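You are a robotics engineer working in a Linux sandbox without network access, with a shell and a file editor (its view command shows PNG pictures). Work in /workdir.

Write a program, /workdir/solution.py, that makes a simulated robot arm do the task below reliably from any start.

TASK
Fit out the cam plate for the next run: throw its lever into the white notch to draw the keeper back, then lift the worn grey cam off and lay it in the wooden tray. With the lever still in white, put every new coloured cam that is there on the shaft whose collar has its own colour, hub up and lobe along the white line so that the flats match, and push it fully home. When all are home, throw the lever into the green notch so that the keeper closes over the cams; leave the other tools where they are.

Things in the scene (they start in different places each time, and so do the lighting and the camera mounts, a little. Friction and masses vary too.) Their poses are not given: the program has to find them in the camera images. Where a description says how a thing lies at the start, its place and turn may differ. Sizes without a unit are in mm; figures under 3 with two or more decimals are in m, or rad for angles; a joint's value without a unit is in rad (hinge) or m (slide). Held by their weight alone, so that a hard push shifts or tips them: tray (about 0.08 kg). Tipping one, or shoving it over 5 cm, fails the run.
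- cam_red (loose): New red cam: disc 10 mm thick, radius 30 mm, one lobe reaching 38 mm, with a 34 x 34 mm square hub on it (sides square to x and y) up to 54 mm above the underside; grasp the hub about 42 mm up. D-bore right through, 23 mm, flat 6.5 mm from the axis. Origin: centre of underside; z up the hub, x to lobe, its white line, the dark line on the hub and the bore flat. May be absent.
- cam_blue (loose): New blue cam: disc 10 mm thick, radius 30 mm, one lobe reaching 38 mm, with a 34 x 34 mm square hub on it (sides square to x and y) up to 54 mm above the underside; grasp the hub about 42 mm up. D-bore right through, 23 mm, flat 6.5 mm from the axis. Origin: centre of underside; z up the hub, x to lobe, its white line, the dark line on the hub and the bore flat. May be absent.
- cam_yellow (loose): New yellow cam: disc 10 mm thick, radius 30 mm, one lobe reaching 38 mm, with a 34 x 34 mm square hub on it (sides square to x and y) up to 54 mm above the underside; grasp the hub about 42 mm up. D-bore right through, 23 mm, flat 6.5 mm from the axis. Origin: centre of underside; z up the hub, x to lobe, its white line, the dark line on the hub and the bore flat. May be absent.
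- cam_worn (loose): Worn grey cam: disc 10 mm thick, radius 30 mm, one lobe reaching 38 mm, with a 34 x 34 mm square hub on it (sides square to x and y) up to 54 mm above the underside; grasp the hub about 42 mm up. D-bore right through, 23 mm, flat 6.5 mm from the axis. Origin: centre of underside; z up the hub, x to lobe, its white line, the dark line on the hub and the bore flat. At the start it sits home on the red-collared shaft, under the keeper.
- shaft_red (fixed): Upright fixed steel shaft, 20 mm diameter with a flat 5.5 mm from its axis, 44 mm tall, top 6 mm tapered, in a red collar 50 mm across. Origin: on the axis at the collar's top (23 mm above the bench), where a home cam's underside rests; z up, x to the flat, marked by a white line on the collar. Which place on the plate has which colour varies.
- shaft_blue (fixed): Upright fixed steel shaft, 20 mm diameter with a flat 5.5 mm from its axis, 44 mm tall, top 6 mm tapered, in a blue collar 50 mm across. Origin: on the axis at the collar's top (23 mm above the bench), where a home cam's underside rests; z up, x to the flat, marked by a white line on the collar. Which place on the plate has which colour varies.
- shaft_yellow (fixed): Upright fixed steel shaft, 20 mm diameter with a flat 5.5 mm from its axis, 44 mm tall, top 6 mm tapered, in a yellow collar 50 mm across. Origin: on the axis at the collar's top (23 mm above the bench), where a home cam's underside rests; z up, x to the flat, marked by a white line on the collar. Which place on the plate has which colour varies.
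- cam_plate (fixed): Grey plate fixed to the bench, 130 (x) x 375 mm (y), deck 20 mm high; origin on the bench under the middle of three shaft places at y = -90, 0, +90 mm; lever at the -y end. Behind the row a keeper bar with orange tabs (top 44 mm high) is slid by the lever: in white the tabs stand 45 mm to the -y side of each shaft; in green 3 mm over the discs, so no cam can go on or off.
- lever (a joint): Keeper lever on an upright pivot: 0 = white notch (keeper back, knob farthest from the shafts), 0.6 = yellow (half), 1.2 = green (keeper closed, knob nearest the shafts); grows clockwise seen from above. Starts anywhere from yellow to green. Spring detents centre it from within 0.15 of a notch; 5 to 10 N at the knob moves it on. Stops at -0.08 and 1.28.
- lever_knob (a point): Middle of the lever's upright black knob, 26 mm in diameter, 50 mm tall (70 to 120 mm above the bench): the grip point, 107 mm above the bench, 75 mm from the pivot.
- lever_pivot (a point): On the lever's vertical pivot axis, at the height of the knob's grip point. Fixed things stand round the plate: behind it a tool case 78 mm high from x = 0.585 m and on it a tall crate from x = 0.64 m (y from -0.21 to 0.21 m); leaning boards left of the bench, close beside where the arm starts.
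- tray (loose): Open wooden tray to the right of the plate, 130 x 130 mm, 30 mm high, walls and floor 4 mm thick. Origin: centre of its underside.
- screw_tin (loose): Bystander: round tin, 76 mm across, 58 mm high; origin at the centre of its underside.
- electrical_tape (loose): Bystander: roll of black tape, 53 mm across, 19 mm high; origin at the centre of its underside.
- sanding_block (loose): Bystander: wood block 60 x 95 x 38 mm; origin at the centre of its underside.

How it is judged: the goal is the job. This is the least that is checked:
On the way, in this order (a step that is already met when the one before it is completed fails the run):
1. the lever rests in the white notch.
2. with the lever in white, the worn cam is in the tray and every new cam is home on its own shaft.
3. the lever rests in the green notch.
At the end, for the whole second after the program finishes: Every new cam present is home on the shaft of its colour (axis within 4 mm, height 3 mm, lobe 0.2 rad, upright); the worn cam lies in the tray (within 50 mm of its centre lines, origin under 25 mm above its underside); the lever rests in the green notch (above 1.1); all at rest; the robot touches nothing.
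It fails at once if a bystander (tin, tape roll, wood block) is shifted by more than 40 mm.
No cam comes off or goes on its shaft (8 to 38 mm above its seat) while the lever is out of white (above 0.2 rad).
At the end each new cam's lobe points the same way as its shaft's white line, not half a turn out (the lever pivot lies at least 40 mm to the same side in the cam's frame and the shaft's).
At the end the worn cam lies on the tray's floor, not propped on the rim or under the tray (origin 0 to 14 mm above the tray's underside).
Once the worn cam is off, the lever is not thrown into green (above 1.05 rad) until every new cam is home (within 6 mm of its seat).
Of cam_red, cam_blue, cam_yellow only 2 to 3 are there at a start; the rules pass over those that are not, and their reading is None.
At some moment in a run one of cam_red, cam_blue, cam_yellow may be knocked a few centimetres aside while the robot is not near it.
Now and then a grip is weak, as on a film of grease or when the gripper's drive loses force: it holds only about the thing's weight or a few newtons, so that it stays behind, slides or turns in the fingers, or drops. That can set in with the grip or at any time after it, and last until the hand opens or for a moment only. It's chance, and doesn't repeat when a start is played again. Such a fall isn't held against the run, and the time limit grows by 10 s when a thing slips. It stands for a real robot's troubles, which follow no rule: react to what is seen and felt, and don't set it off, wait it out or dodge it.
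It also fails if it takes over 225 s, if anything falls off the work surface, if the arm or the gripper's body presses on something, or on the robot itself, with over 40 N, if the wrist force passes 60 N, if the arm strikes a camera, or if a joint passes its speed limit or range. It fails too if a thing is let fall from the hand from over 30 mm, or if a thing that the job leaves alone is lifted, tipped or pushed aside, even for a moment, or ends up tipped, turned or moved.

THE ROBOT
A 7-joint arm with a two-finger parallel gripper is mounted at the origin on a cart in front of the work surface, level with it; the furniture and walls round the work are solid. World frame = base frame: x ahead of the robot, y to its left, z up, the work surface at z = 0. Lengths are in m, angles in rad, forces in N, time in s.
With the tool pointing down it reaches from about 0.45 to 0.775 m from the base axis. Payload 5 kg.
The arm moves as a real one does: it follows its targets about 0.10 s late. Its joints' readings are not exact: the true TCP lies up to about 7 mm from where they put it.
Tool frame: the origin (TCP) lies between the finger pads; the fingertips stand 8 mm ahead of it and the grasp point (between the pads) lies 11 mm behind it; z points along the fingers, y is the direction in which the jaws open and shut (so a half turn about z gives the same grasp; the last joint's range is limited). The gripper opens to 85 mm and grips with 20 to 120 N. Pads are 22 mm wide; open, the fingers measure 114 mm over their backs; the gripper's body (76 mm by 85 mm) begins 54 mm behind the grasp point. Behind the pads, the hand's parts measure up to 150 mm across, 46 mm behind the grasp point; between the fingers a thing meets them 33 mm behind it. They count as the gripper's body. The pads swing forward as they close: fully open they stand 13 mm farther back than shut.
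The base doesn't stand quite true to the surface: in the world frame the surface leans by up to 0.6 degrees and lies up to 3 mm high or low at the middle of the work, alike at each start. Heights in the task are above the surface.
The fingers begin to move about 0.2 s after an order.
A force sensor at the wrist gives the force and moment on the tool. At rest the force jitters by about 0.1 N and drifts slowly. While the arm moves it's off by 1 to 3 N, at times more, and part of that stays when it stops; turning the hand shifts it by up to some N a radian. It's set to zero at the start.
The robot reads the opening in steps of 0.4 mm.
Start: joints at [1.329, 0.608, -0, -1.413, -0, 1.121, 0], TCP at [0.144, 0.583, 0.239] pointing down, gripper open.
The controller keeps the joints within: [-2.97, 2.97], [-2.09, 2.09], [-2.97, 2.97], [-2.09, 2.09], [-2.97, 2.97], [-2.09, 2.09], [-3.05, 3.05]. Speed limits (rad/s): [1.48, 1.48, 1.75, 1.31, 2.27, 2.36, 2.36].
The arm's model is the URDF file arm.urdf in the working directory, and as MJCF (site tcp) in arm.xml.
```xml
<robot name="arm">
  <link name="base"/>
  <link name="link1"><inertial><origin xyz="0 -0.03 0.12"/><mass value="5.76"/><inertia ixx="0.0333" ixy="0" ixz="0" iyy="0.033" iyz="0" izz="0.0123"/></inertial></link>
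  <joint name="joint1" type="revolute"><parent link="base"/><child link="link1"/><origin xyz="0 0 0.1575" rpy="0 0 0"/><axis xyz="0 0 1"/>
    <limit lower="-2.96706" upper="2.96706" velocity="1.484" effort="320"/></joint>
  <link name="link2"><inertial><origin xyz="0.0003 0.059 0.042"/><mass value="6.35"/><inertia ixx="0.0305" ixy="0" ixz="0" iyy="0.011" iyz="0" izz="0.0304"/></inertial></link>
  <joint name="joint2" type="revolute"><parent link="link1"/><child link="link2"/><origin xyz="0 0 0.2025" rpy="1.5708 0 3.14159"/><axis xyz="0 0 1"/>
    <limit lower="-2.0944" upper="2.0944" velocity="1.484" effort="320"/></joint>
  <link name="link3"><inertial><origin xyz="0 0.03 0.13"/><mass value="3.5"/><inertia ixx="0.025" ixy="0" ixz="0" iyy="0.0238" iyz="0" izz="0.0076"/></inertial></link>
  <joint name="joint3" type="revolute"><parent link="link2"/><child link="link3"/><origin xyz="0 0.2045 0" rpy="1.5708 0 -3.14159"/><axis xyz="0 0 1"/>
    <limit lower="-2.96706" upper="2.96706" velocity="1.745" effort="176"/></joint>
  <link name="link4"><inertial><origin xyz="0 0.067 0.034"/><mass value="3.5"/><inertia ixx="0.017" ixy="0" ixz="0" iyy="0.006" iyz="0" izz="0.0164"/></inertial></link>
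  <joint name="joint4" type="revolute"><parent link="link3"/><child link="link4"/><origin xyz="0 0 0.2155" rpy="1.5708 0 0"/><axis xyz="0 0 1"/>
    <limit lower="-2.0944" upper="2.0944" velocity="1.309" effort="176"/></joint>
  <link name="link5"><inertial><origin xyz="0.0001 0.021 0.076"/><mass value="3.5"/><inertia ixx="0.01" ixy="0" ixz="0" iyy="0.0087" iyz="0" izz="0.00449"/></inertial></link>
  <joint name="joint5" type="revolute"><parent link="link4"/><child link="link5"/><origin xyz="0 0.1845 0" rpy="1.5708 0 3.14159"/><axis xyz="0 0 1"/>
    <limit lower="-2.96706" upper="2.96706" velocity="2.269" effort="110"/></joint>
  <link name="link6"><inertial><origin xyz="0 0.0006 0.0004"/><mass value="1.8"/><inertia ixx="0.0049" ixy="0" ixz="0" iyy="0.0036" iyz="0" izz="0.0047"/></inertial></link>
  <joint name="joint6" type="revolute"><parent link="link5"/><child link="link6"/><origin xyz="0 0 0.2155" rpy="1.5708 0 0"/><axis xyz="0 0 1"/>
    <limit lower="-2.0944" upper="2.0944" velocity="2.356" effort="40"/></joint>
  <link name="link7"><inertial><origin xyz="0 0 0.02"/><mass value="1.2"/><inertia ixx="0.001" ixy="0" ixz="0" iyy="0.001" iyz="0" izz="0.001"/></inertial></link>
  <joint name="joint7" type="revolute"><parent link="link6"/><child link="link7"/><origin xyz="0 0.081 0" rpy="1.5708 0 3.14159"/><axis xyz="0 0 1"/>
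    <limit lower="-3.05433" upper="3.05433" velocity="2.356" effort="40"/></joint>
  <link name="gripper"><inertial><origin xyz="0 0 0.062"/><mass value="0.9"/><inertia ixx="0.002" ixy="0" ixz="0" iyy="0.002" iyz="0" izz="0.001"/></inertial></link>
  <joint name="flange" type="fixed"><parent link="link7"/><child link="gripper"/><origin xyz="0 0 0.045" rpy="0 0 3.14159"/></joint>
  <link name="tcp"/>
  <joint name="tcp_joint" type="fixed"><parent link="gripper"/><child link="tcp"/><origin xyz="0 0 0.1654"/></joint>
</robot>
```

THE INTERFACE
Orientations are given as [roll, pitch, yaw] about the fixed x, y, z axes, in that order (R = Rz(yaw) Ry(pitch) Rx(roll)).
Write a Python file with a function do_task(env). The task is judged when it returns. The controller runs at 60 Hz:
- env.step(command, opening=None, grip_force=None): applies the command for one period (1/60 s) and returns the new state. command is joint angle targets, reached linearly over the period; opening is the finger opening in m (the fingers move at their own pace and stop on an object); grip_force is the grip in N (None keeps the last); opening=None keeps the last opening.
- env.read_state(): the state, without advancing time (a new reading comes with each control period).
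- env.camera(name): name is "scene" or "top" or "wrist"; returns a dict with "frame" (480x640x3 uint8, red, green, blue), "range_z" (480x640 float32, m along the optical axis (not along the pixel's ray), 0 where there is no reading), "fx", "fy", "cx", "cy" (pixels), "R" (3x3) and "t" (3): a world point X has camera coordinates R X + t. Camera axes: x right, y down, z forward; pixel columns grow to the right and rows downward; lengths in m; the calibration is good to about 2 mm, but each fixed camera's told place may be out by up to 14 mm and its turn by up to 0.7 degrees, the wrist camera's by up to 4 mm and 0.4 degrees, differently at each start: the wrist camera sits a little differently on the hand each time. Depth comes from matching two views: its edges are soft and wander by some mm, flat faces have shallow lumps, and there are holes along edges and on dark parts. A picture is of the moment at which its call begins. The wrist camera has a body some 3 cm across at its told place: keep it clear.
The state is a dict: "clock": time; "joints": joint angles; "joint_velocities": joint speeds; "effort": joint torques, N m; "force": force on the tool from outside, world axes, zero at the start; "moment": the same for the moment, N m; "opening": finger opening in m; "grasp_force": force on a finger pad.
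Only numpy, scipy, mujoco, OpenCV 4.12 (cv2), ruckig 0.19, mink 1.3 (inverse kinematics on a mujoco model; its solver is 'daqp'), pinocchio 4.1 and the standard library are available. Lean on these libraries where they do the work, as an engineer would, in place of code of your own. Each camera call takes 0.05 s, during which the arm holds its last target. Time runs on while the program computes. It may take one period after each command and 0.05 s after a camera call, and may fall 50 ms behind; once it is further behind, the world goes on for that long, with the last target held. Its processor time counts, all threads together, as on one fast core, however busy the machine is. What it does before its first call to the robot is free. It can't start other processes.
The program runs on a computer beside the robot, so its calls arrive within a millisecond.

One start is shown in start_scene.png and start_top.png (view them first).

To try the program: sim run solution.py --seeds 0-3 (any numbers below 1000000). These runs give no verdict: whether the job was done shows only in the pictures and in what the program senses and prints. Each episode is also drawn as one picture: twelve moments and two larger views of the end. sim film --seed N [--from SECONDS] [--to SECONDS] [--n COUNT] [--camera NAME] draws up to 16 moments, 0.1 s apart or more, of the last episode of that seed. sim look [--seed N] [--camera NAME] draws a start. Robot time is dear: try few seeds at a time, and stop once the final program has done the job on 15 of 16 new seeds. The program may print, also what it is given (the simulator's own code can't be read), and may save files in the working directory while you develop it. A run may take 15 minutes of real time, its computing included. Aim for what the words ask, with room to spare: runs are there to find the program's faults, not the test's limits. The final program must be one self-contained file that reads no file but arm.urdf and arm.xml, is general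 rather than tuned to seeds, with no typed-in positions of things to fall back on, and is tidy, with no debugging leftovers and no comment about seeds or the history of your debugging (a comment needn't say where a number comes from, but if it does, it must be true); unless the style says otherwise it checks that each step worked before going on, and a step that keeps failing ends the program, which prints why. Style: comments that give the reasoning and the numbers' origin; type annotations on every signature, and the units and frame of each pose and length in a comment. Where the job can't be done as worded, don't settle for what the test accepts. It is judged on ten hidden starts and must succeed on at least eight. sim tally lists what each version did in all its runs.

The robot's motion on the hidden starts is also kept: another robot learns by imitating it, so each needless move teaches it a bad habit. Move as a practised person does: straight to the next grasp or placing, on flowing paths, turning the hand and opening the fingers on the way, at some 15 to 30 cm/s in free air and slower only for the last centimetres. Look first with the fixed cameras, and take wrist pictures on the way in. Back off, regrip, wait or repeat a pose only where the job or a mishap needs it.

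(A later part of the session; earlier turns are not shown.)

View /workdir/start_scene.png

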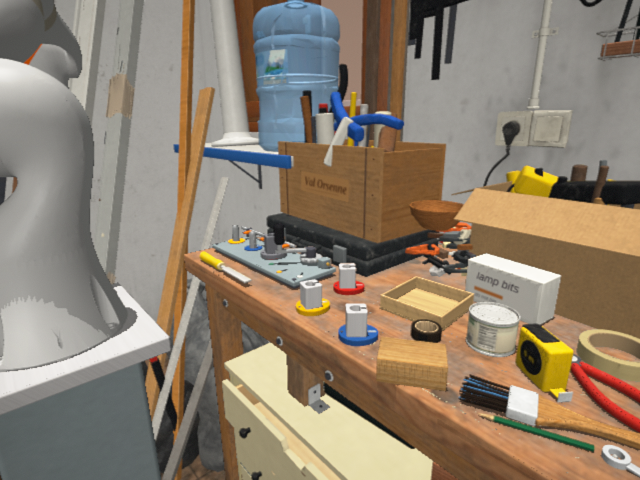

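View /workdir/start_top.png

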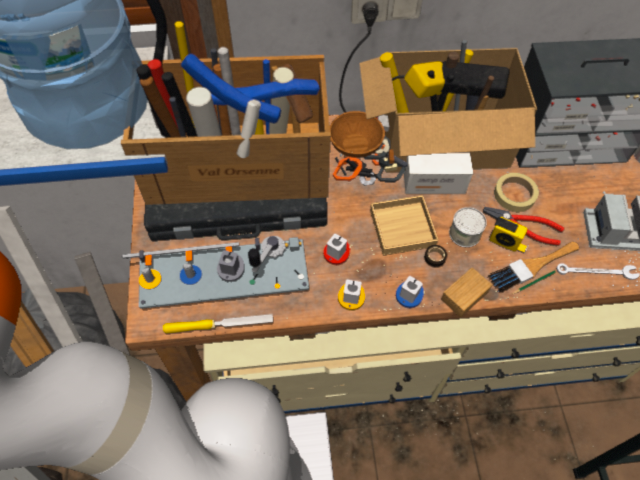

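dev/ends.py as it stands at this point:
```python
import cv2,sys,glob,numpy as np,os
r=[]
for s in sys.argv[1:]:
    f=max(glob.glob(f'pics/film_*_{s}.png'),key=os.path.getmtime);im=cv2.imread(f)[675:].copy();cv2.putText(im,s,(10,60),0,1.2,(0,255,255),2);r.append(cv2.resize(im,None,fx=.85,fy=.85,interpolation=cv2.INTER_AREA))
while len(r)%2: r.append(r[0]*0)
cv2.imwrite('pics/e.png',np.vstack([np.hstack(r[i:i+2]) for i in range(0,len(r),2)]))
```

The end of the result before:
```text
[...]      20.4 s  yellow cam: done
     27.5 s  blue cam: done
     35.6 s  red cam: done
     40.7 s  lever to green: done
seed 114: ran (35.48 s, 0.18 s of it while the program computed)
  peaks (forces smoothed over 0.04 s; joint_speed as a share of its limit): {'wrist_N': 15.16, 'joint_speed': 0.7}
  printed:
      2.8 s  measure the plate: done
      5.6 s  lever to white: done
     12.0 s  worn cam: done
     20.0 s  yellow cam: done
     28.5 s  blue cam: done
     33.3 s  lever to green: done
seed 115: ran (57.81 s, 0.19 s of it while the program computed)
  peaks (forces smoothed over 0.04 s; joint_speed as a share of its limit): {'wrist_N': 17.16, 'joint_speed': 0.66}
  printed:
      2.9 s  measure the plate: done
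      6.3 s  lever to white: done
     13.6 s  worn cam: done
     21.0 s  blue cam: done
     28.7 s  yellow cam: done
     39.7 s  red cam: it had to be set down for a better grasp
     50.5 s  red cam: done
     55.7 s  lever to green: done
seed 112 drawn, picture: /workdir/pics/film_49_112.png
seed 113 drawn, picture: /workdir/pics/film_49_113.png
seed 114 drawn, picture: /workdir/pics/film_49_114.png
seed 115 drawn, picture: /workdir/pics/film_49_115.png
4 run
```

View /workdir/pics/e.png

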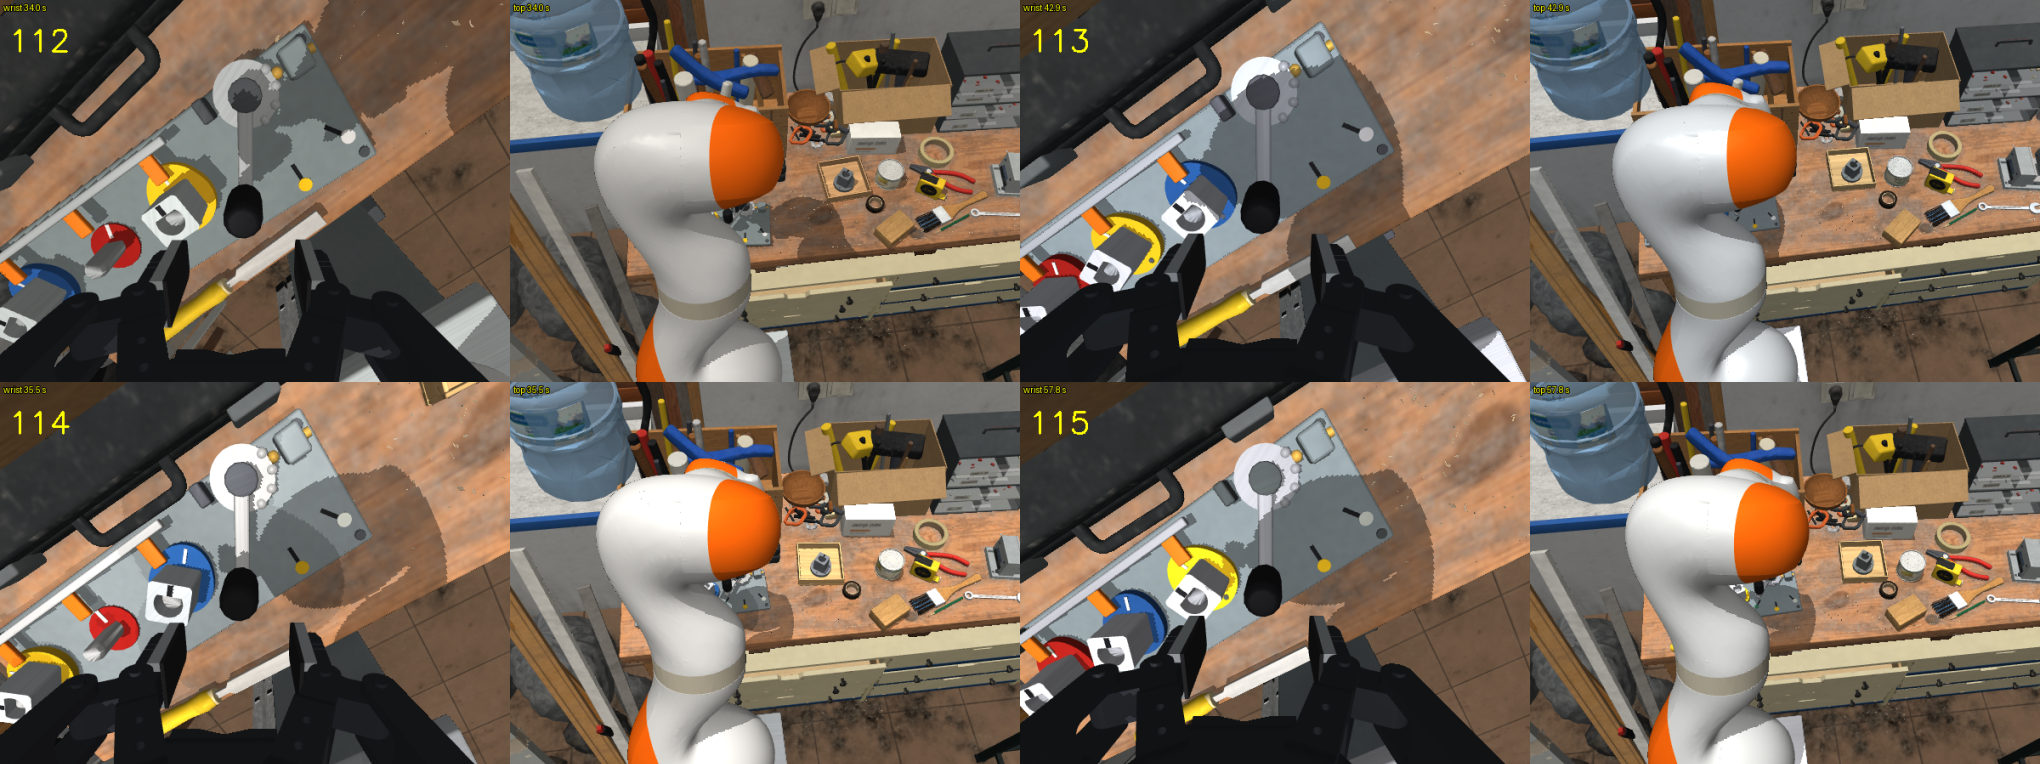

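```bash
cd /workdir && sim film --seed 115 --from 30 --to 45 --n 16 --camera scene; sim film --seed 115 --from 30 --to 45 --n 16 --camera wrist; ls -t pics | head -3
```

```text
picture: /workdir/pics/part_4_115.png
picture: /workdir/pics/part_5_115.png
part_5_115.png
part_4_115.png
e.png
```

View /workdir/pics/part_4_115.png

View /workdir/pics/part_5_115.png

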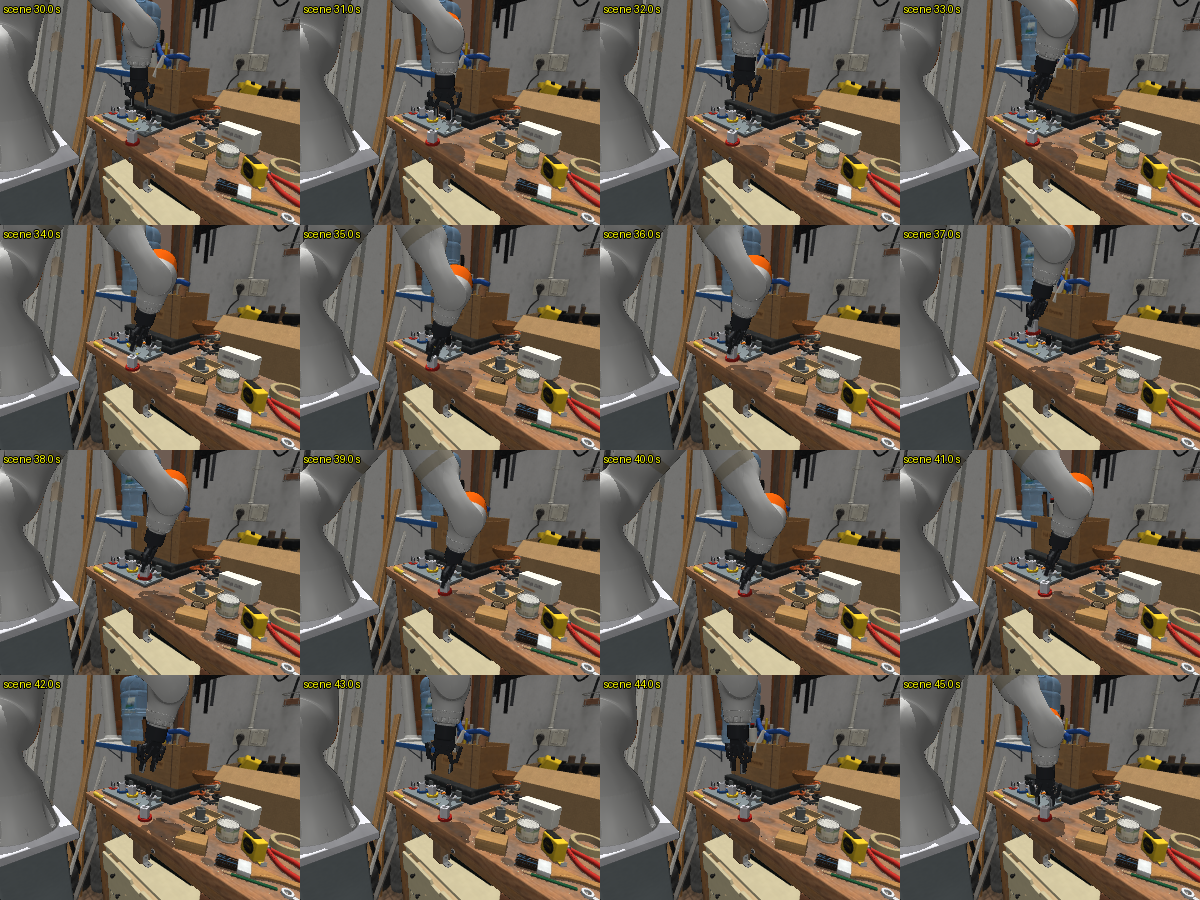

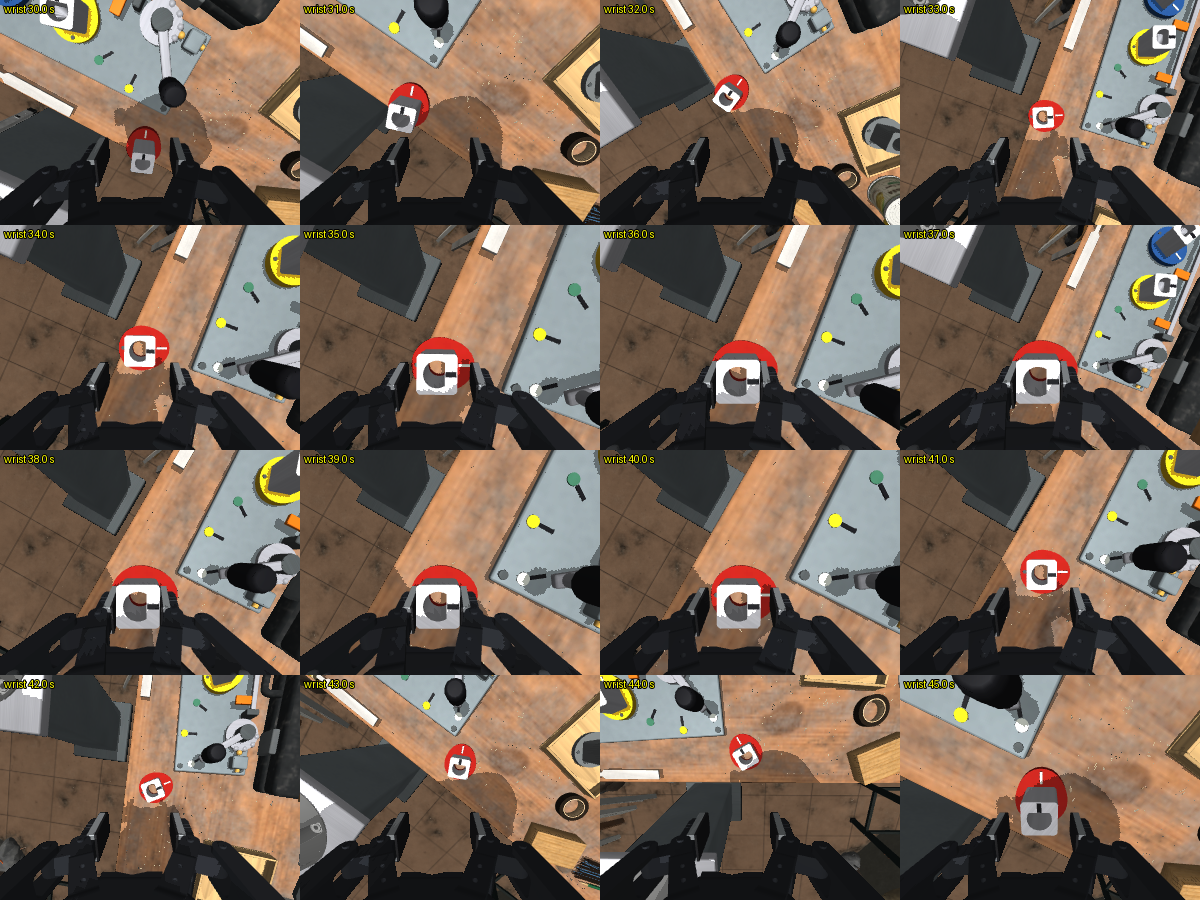

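```bash
cd /workdir && sim run solution.py --seeds 116-119 2>&1 | cut -c1-200 && python3 dev/ends.py 116 117 118 119; sim tally | tail -8; md5sum solution.py
```

View /workdir/pics/e.png

```text
seed 116: ran (47.22 s, 0.22 s of it while the program computed)
  peaks (forces smoothed over 0.04 s; joint_speed as a share of its limit): {'wrist_N': 17.35, 'joint_speed': 0.68}
  printed:
      2.7 s  measure the plate: done
      6.1 s  lever to white: done
     13.6 s  worn cam: done
     20.6 s  yellow cam: done
     28.3 s  blue cam: done
     39.9 s  red cam: done
     45.1 s  lever to green: done
seed 117: ran (42.23 s, 0.17 s of it while the program computed)
  peaks (forces smoothed over 0.04 s; joint_speed as a share of its limit): {'wrist_N': 15.35, 'joint_speed': 0.76}
  printed:
      2.7 s  measure the plate: done
      5.6 s  lever to white: done
     11.1 s  worn cam: done
     19.7 s  yellow cam: done
     27.8 s  blue cam: done
     35.5 s  red cam: done
     40.1 s  lever to green: done
seed 118: ran (43.34 s, 0.21 s of it while the program computed)
  peaks (forces smoothed over 0.04 s; joint_speed as a share of its limit): {'wrist_N': 18.32, 'joint_speed': 0.68}
  printed:
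      2.8 s  measure the plate: done
      5.7 s  lever to white: done
     12.9 s  worn cam: done
     20.3 s  blue cam: done
     27.6 s  yellow cam: done
     36.1 s  red cam: done
     41.2 s  lever to green: done
seed 119: ran (43.28 s, 0.17 s of it while the program computed)
  peaks (forces smoothed over 0.04 s; joint_speed as a share of its limit): {'wrist_N': 15.97, 'joint_speed': 0.67}
  printed:
      2.7 s  measure the plate: done
      5.5 s  lever to white: done
     11.8 s  worn cam: done
     19.7 s  blue cam: done
     28.0 s  yellow cam: done
     36.3 s  red cam: done
     41.1 s  lever to green: done
seed 116 drawn, picture: /workdir/pics/film_53_116.png
seed 117 drawn, picture: /workdir/pics/film_53_117.png
seed 118 drawn, picture: /workdir/pics/film_53_118.png
seed 119 drawn, picture: /workdir/pics/film_53_119.png
4 run
version 8, dev/drop.py: 1 runs, on seeds 7; peak wrist force 19 N, highest fall 67 mm, largest shift of a thing to be left alone 0 mm
version 9, dev/drop.py: 3 runs, on seeds 7-9; peak wrist force 15 N, highest fall 92 mm, largest shift of a thing to be left alone 0 mm
version 10, dev/drop.py: 3 runs, on seeds 9-11; peak wrist force 14 N, highest fall 678 mm, largest shift of a thing to be left alone 0 mm
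version 11, dev/run.py: 3 runs, on seeds 11-13; peak wrist force 18 N, highest fall 0 mm, largest shift of a thing to be left alone 0 mm
version 12, dev/run.py: 3 runs, on seeds 14-16; peak wrist force 15 N, highest fall 0 mm, largest shift of a thing to be left alone 0 mm
version 13, dev/run.py: 2 runs, on seeds 16,102; peak wrist force 20 N, highest fall 0 mm, largest shift of a thing to be left alone 0 mm
version 14, solution.py: 4 runs, on seeds 100-103; peak wrist force 24 N, highest fall 0 mm, largest shift of a thing to be left alone 0 mm
version 15, solution.py as it stands: 16 runs, on seeds 104-119; peak wrist force 19 N, highest fall 0 mm, largest shift of a thing to be left alone 5 mm
9cea25a478bef88ec807b272957bed11  solution.py
```

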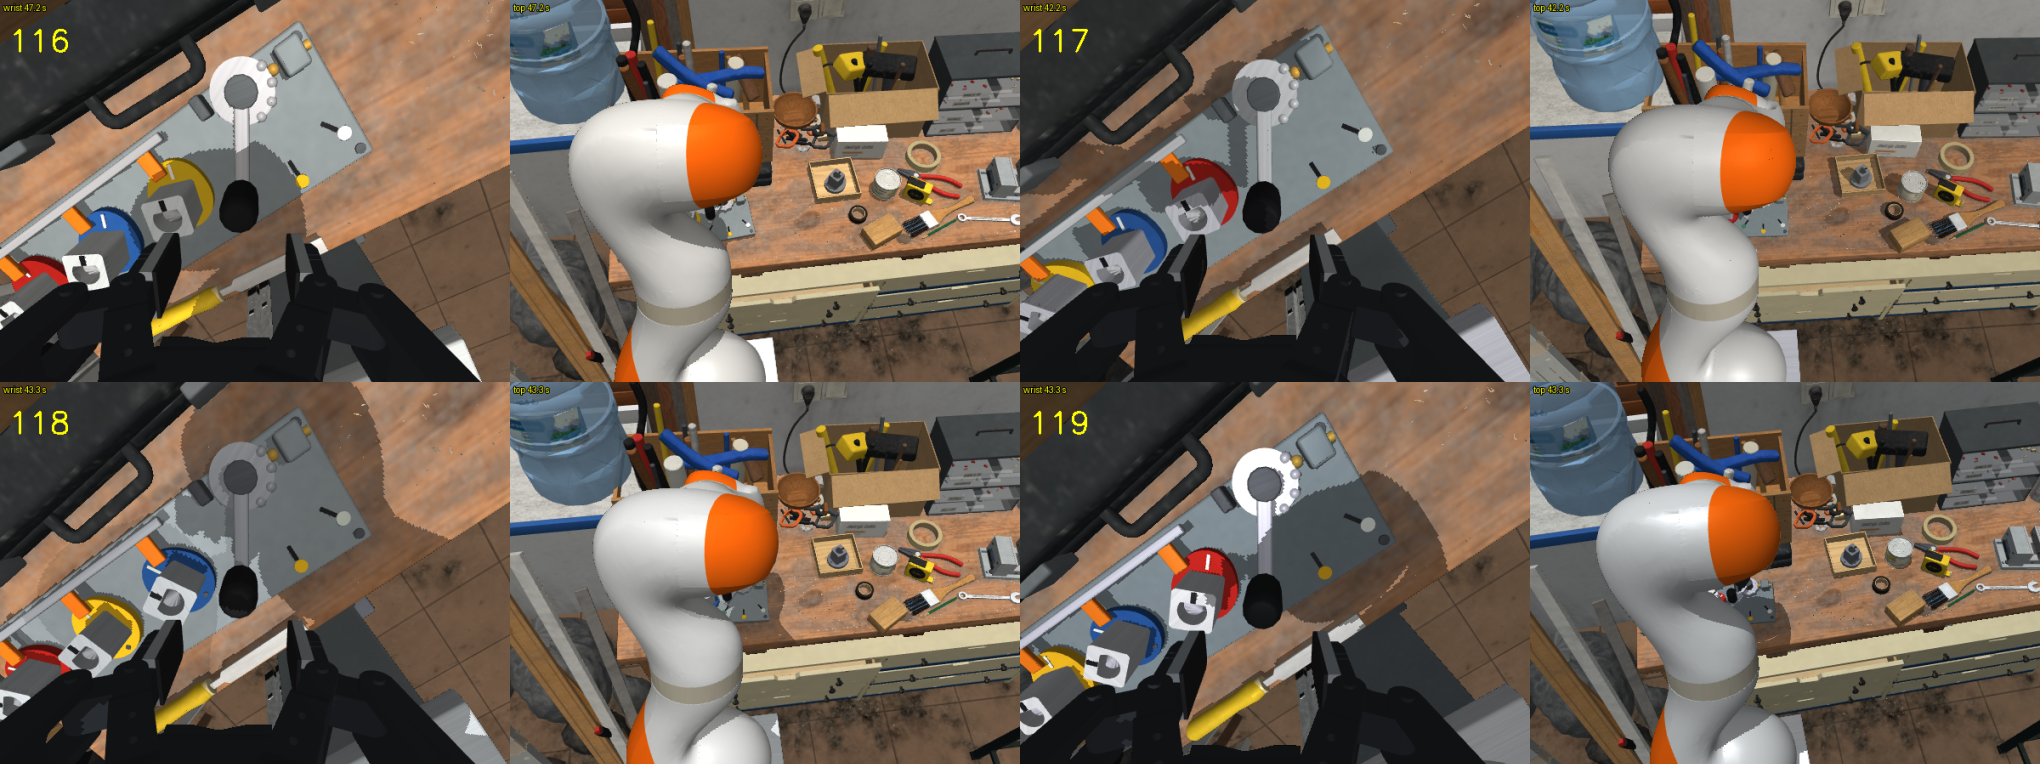

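```bash
cd /workdir && sim tally --help 2>&1 | head; sim film --seed 116 --from 0 --to 47 --n 2 --camera top; f=$(ls -t pics/part_* | head -1); python3 -c "
import cv2;print(cv2.imread('$f').shape)"; sim film --seed 116 --from 28 --to 40 --n 16 --camera wrist
```

```text
usage: sim tally [-h] [program]

positional arguments:
  program

options:
  -h, --help  show this help message and exit
picture: /workdir/pics/part_6_116.png
(450, 1200, 3)
picture: /workdir/pics/part_7_116.png
```

View /workdir/pics/part_7_116.png

```bash
cd /workdir && for s in $(seq 104 119); do sim film --seed $s --n 2 --camera top; done > /tmp/l.txt; python3 - <<'E'
import cv2,numpy as np
r=[]
for l in open('/tmp/l.txt'):
    f=l.split()[-1];im=cv2.imread(f);a,b=im[:,:600],im[:,600:]
    d=cv2.absdiff(a,b)[120:330,280:600];d=np.clip(d.astype(int)*4,0,255).astype('u1');d=cv2.resize(d,None,fx=1.5,fy=1.5);cv2.putText(d,f[-7:-4],(400,30),0,1,(0,255,255),2);r.append(d)
cv2.imwrite('pics/e.png',np.vstack([np.hstack(r[i:i+4]) for i in range(0,16,4)]))
E
```

View /workdir/pics/e.png

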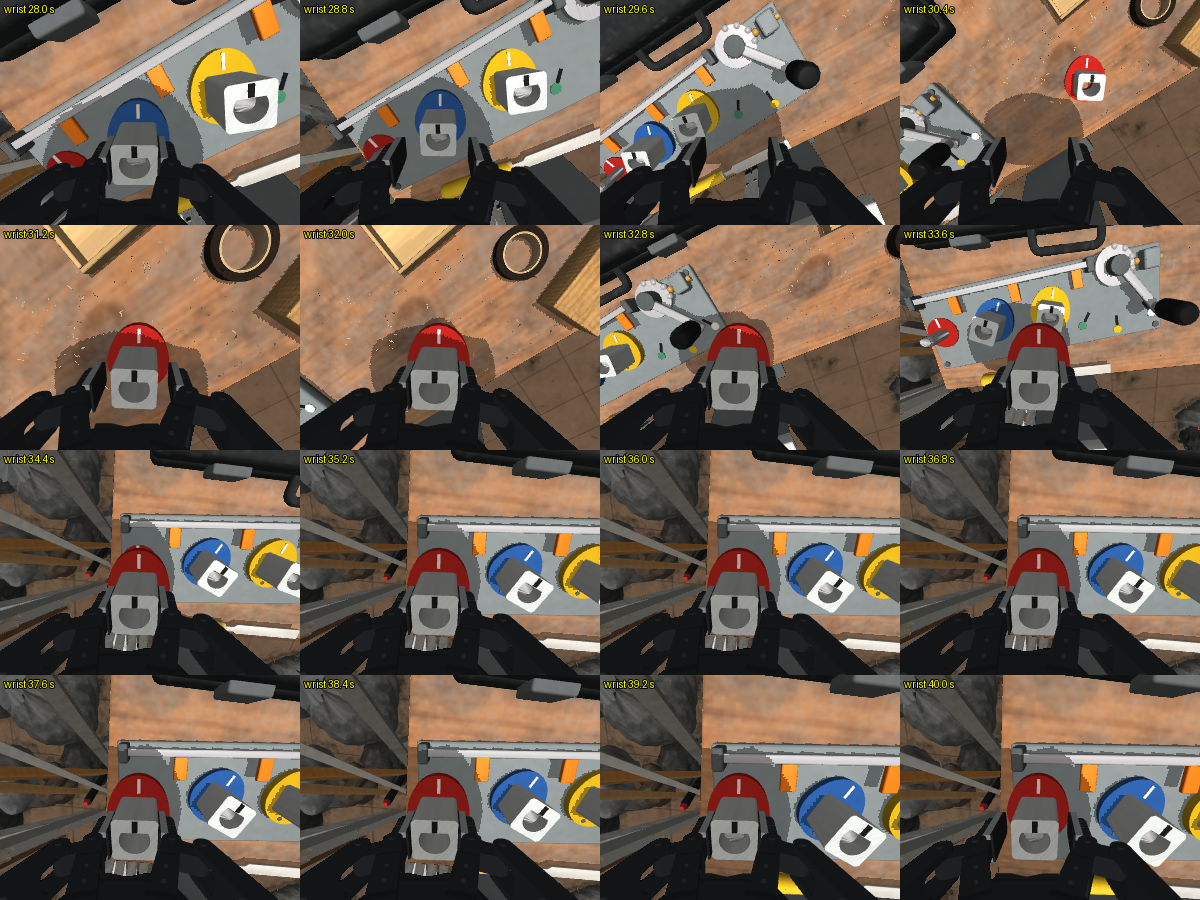

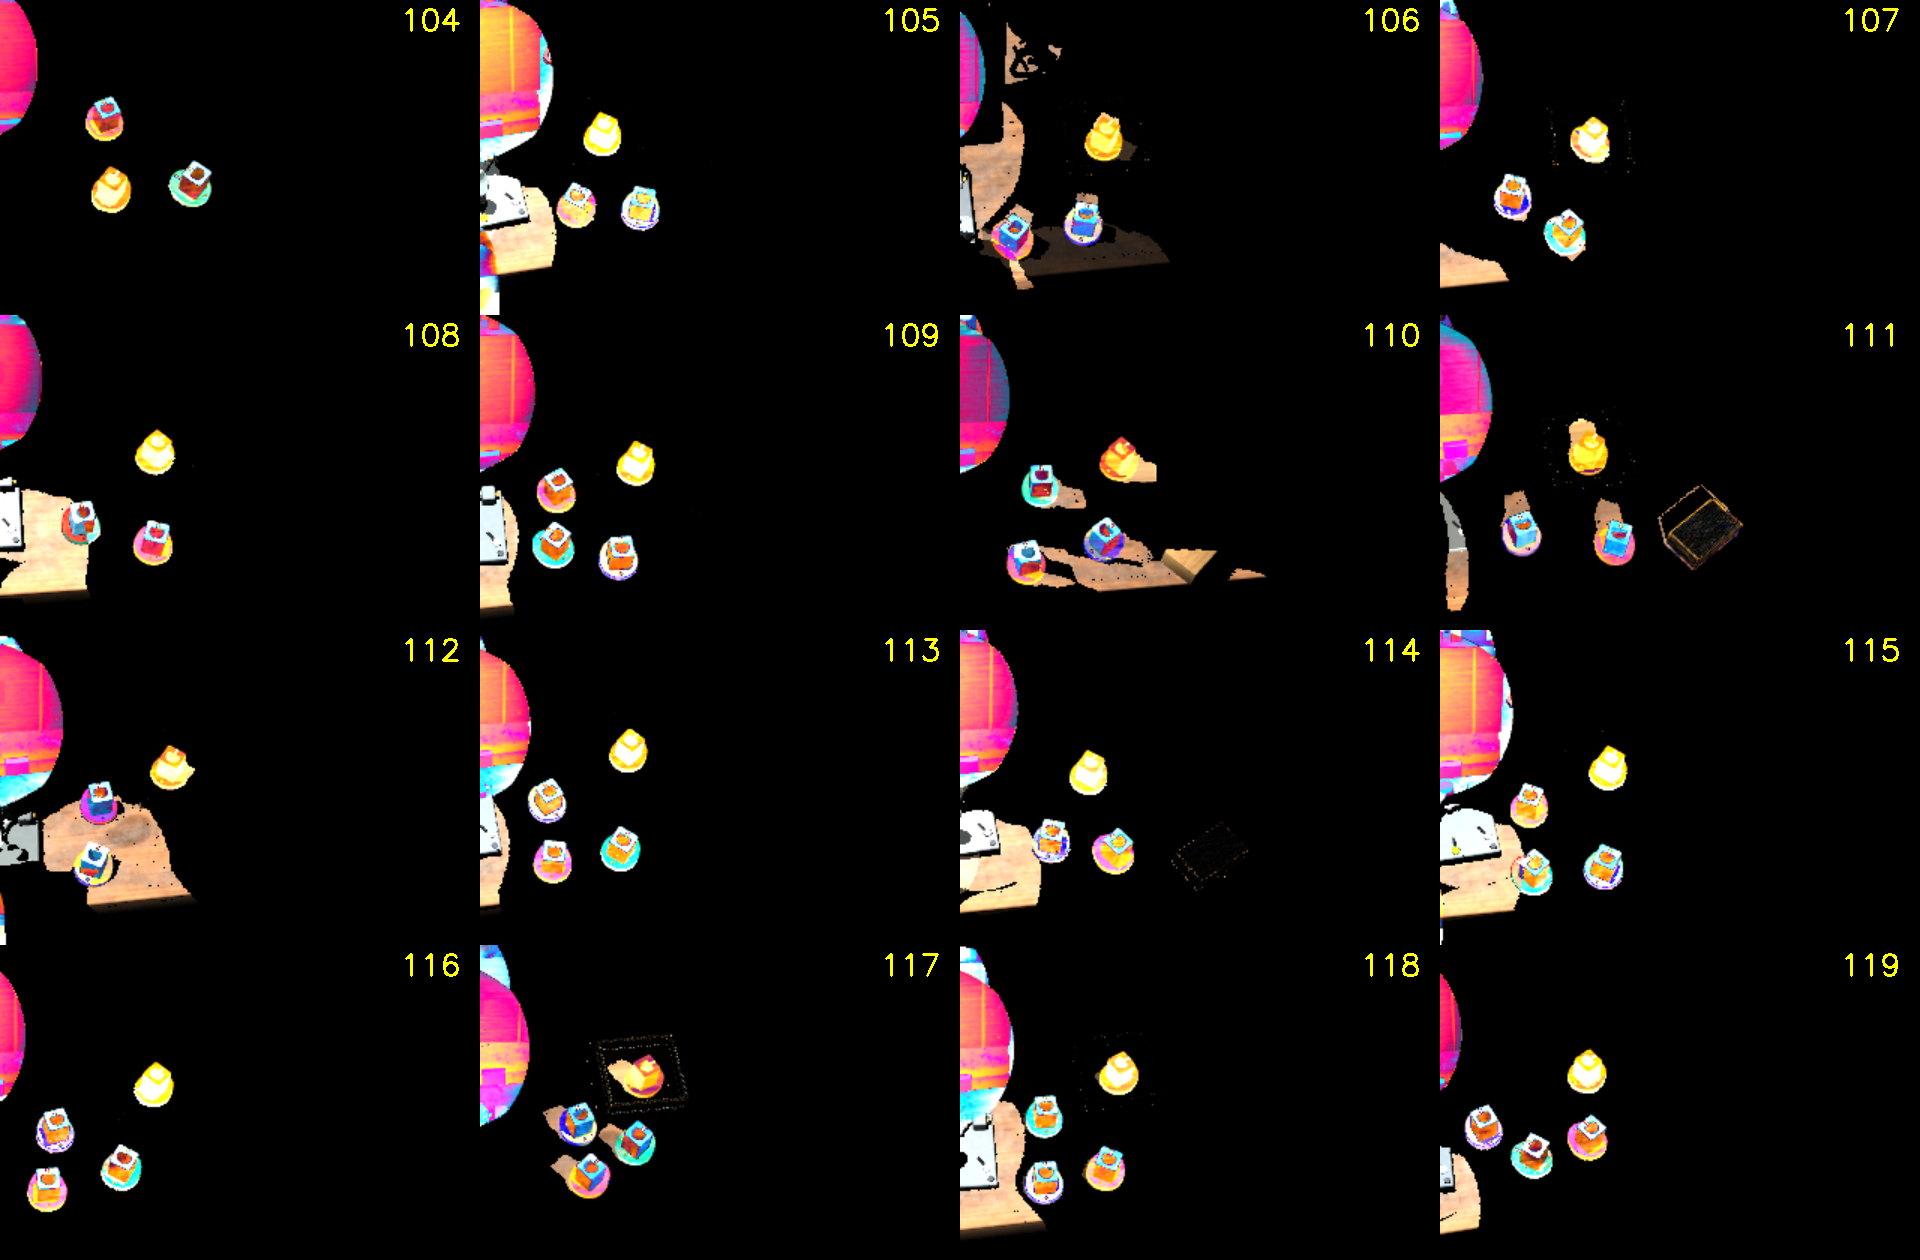

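```bash
cd /workdir && sim film --seed 111 --from 0 --to 26 --n 16 --camera top; sim film --seed 111 --from 21.5 --to 24.5 --n 12 --camera wrist;  sim film --seed 114 --from 21.5 --to 24.5 --n 12 --camera wrist; ls -t pics | head -3 | tac | awk '{print "cp pics/"$1" pics/z"NR".png"}' | sh
```

View /workdir/pics/z1.png

View /workdir/pics/z2.png

View /workdir/pics/z3.png

```text
picture: /workdir/pics/part_24_111.png
picture: /workdir/pics/part_25_111.png
picture: /workdir/pics/part_26_114.png
```

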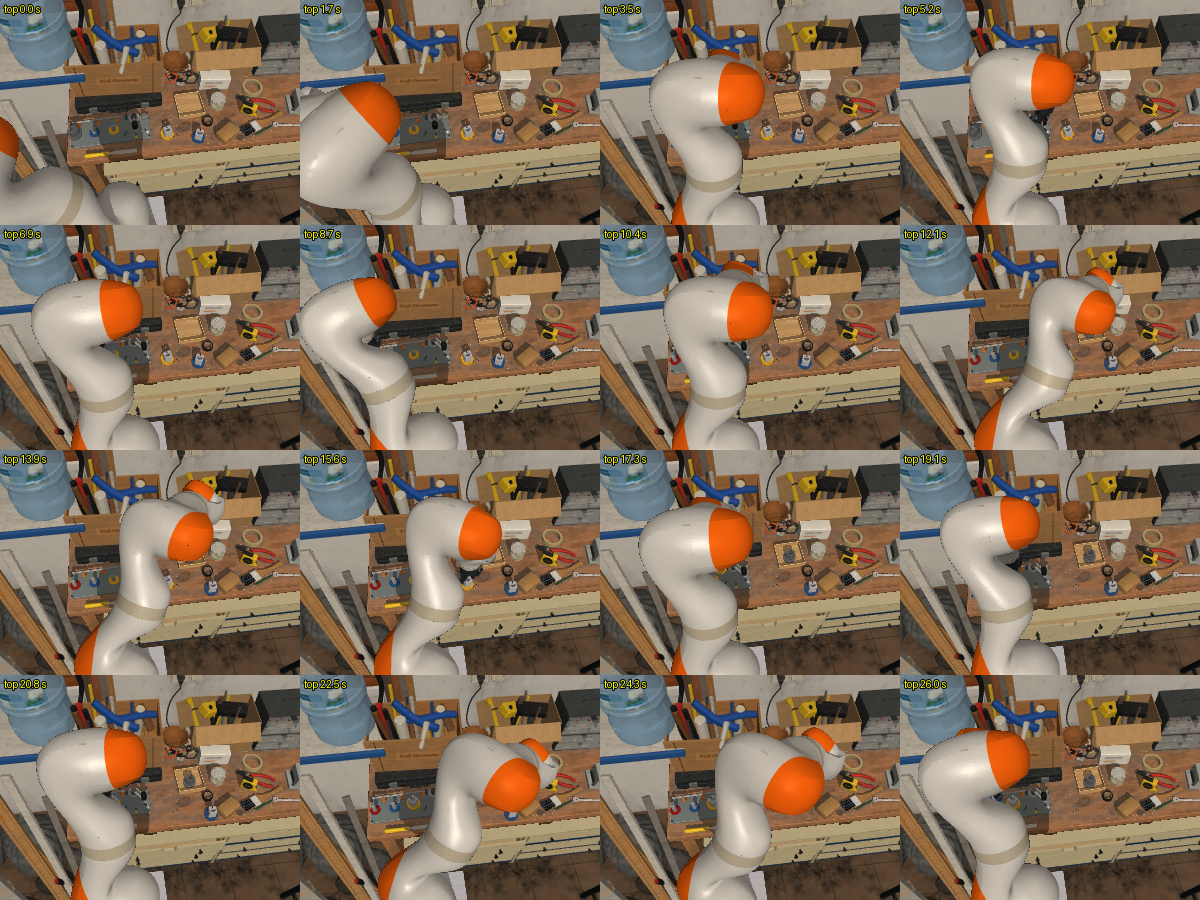

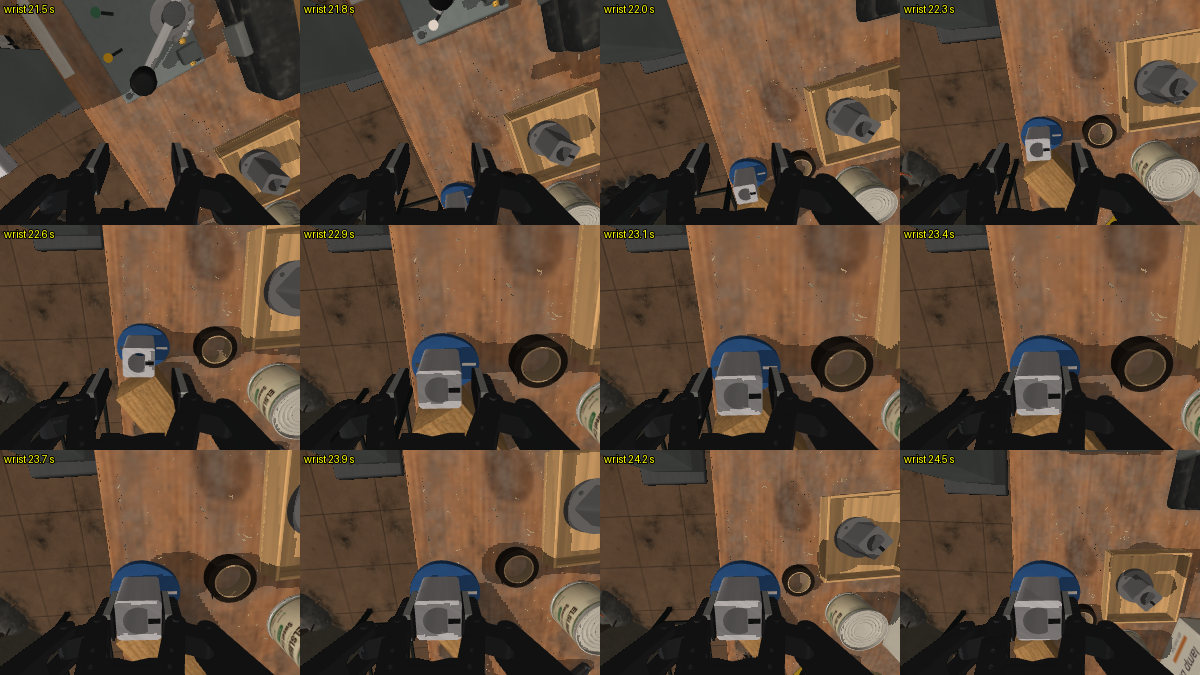

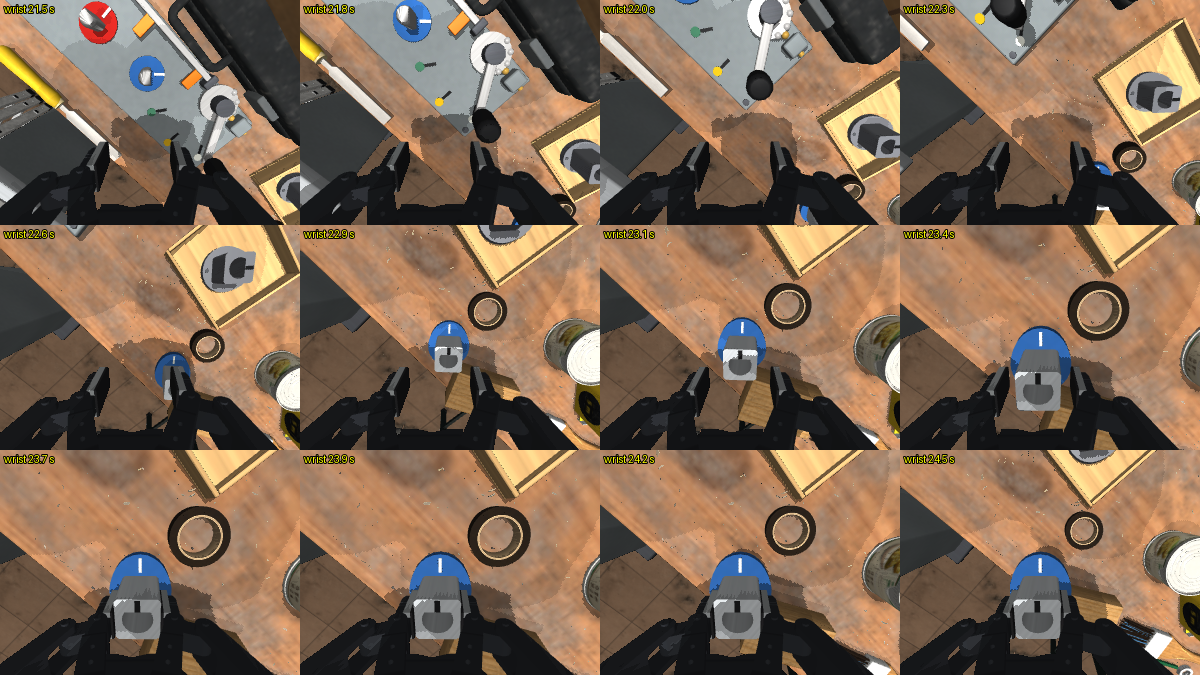

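```bash
cd /workdir && (for s in 111 114; do sim film --seed $s --from 0 --to 20.5 --n 2 --camera top; sim film --seed $s --from 20.5 --to 33 --n 2 --camera top; done) > /tmp/l.txt; python3 - <<'E'
import cv2,numpy as np
r=[]
for l in open('/tmp/l.txt'):
    f=l.split()[-1];im=cv2.imread(f);a,b=im[200:320,360:520],im[200:320,960:1120]
    d=np.clip(cv2.absdiff(a,b).astype(int)*4,0,255).astype('u1');r.append(cv2.resize(np.hstack([a,b,d]),None,fx=2.5,fy=2.5))
cv2.imwrite('pics/e.png',np.vstack(r))
E
```

View /workdir/pics/e.png

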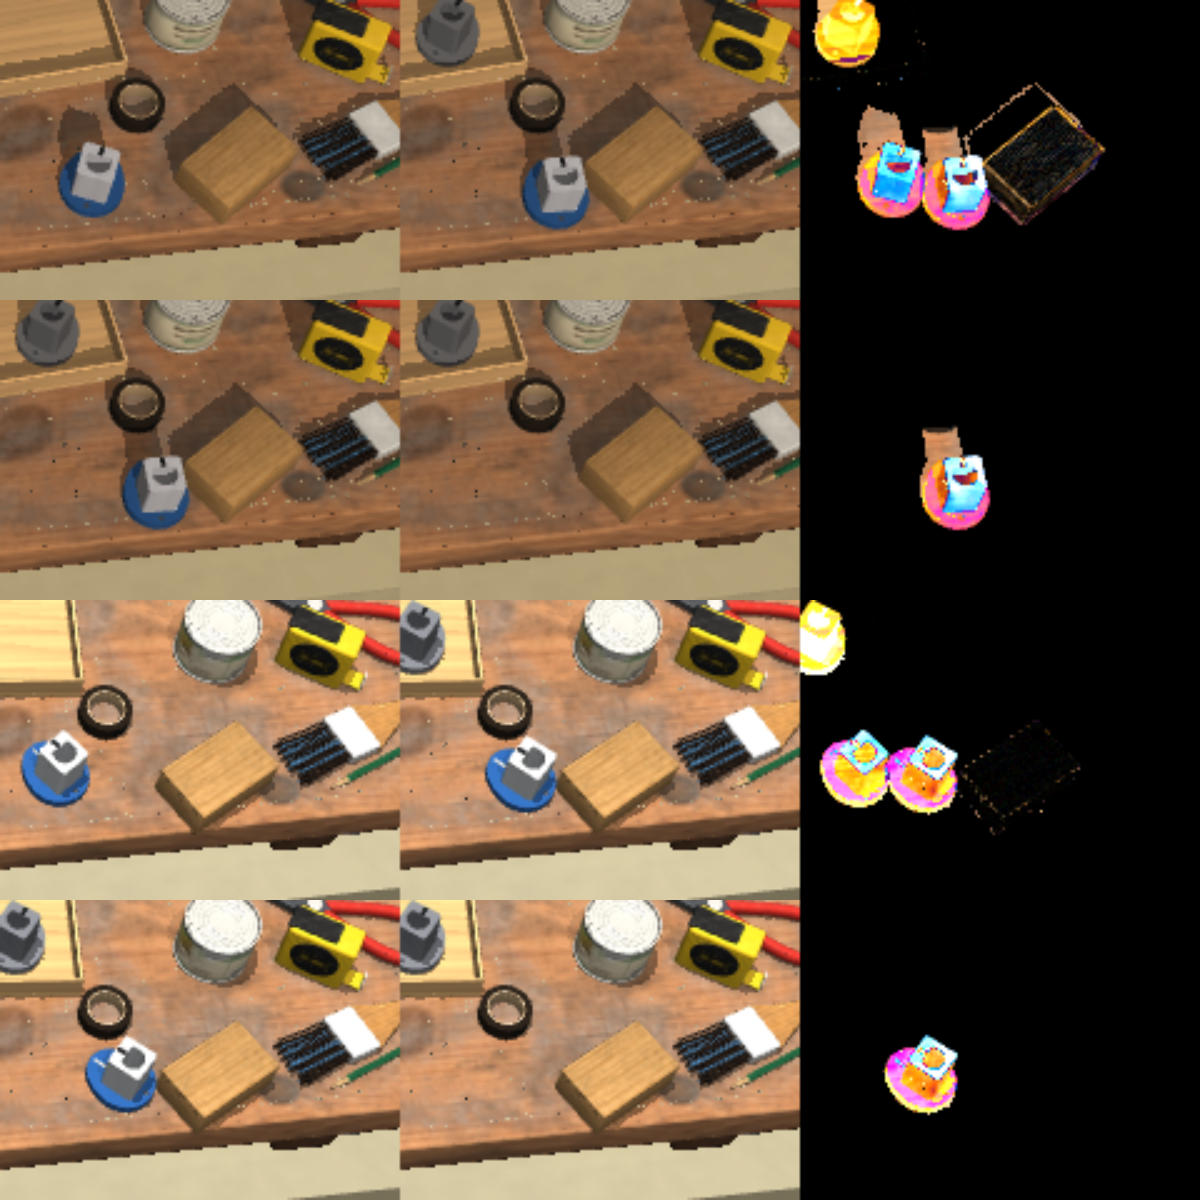

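```bash
cd /workdir && grep -n -i -E "seed|debug|pickle|open\(|todo|print\(|from_xml" solution.py; wc -l solution.py; md5sum solution.py; sim tally solution.py | tail -2
```

```text
663:        model = mujoco.MjModel.from_xml_path("arm.xml")
1526:                print(f"{self.arm.state['clock']:5.1f} s  {step}: done")
1529:                print(f"{self.arm.state['clock']:5.1f} s  {step}: {mishap}")
1552:                print(f"{arm.state['clock']:5.1f} s  {reason}; taking the others first")
1563:        print(f"Stopped: {reason}")
1563 solution.py
9cea25a478bef88ec807b272957bed11  solution.py
version 14, solution.py: 4 runs, on seeds 100-103; peak wrist force 24 N, highest fall 0 mm, largest shift of a thing to be left alone 0 mm
version 15, solution.py as it stands: 16 runs, on seeds 104-119; peak wrist force 19 N, highest fall 0 mm, largest shift of a thing to be left alone 5 mm
```

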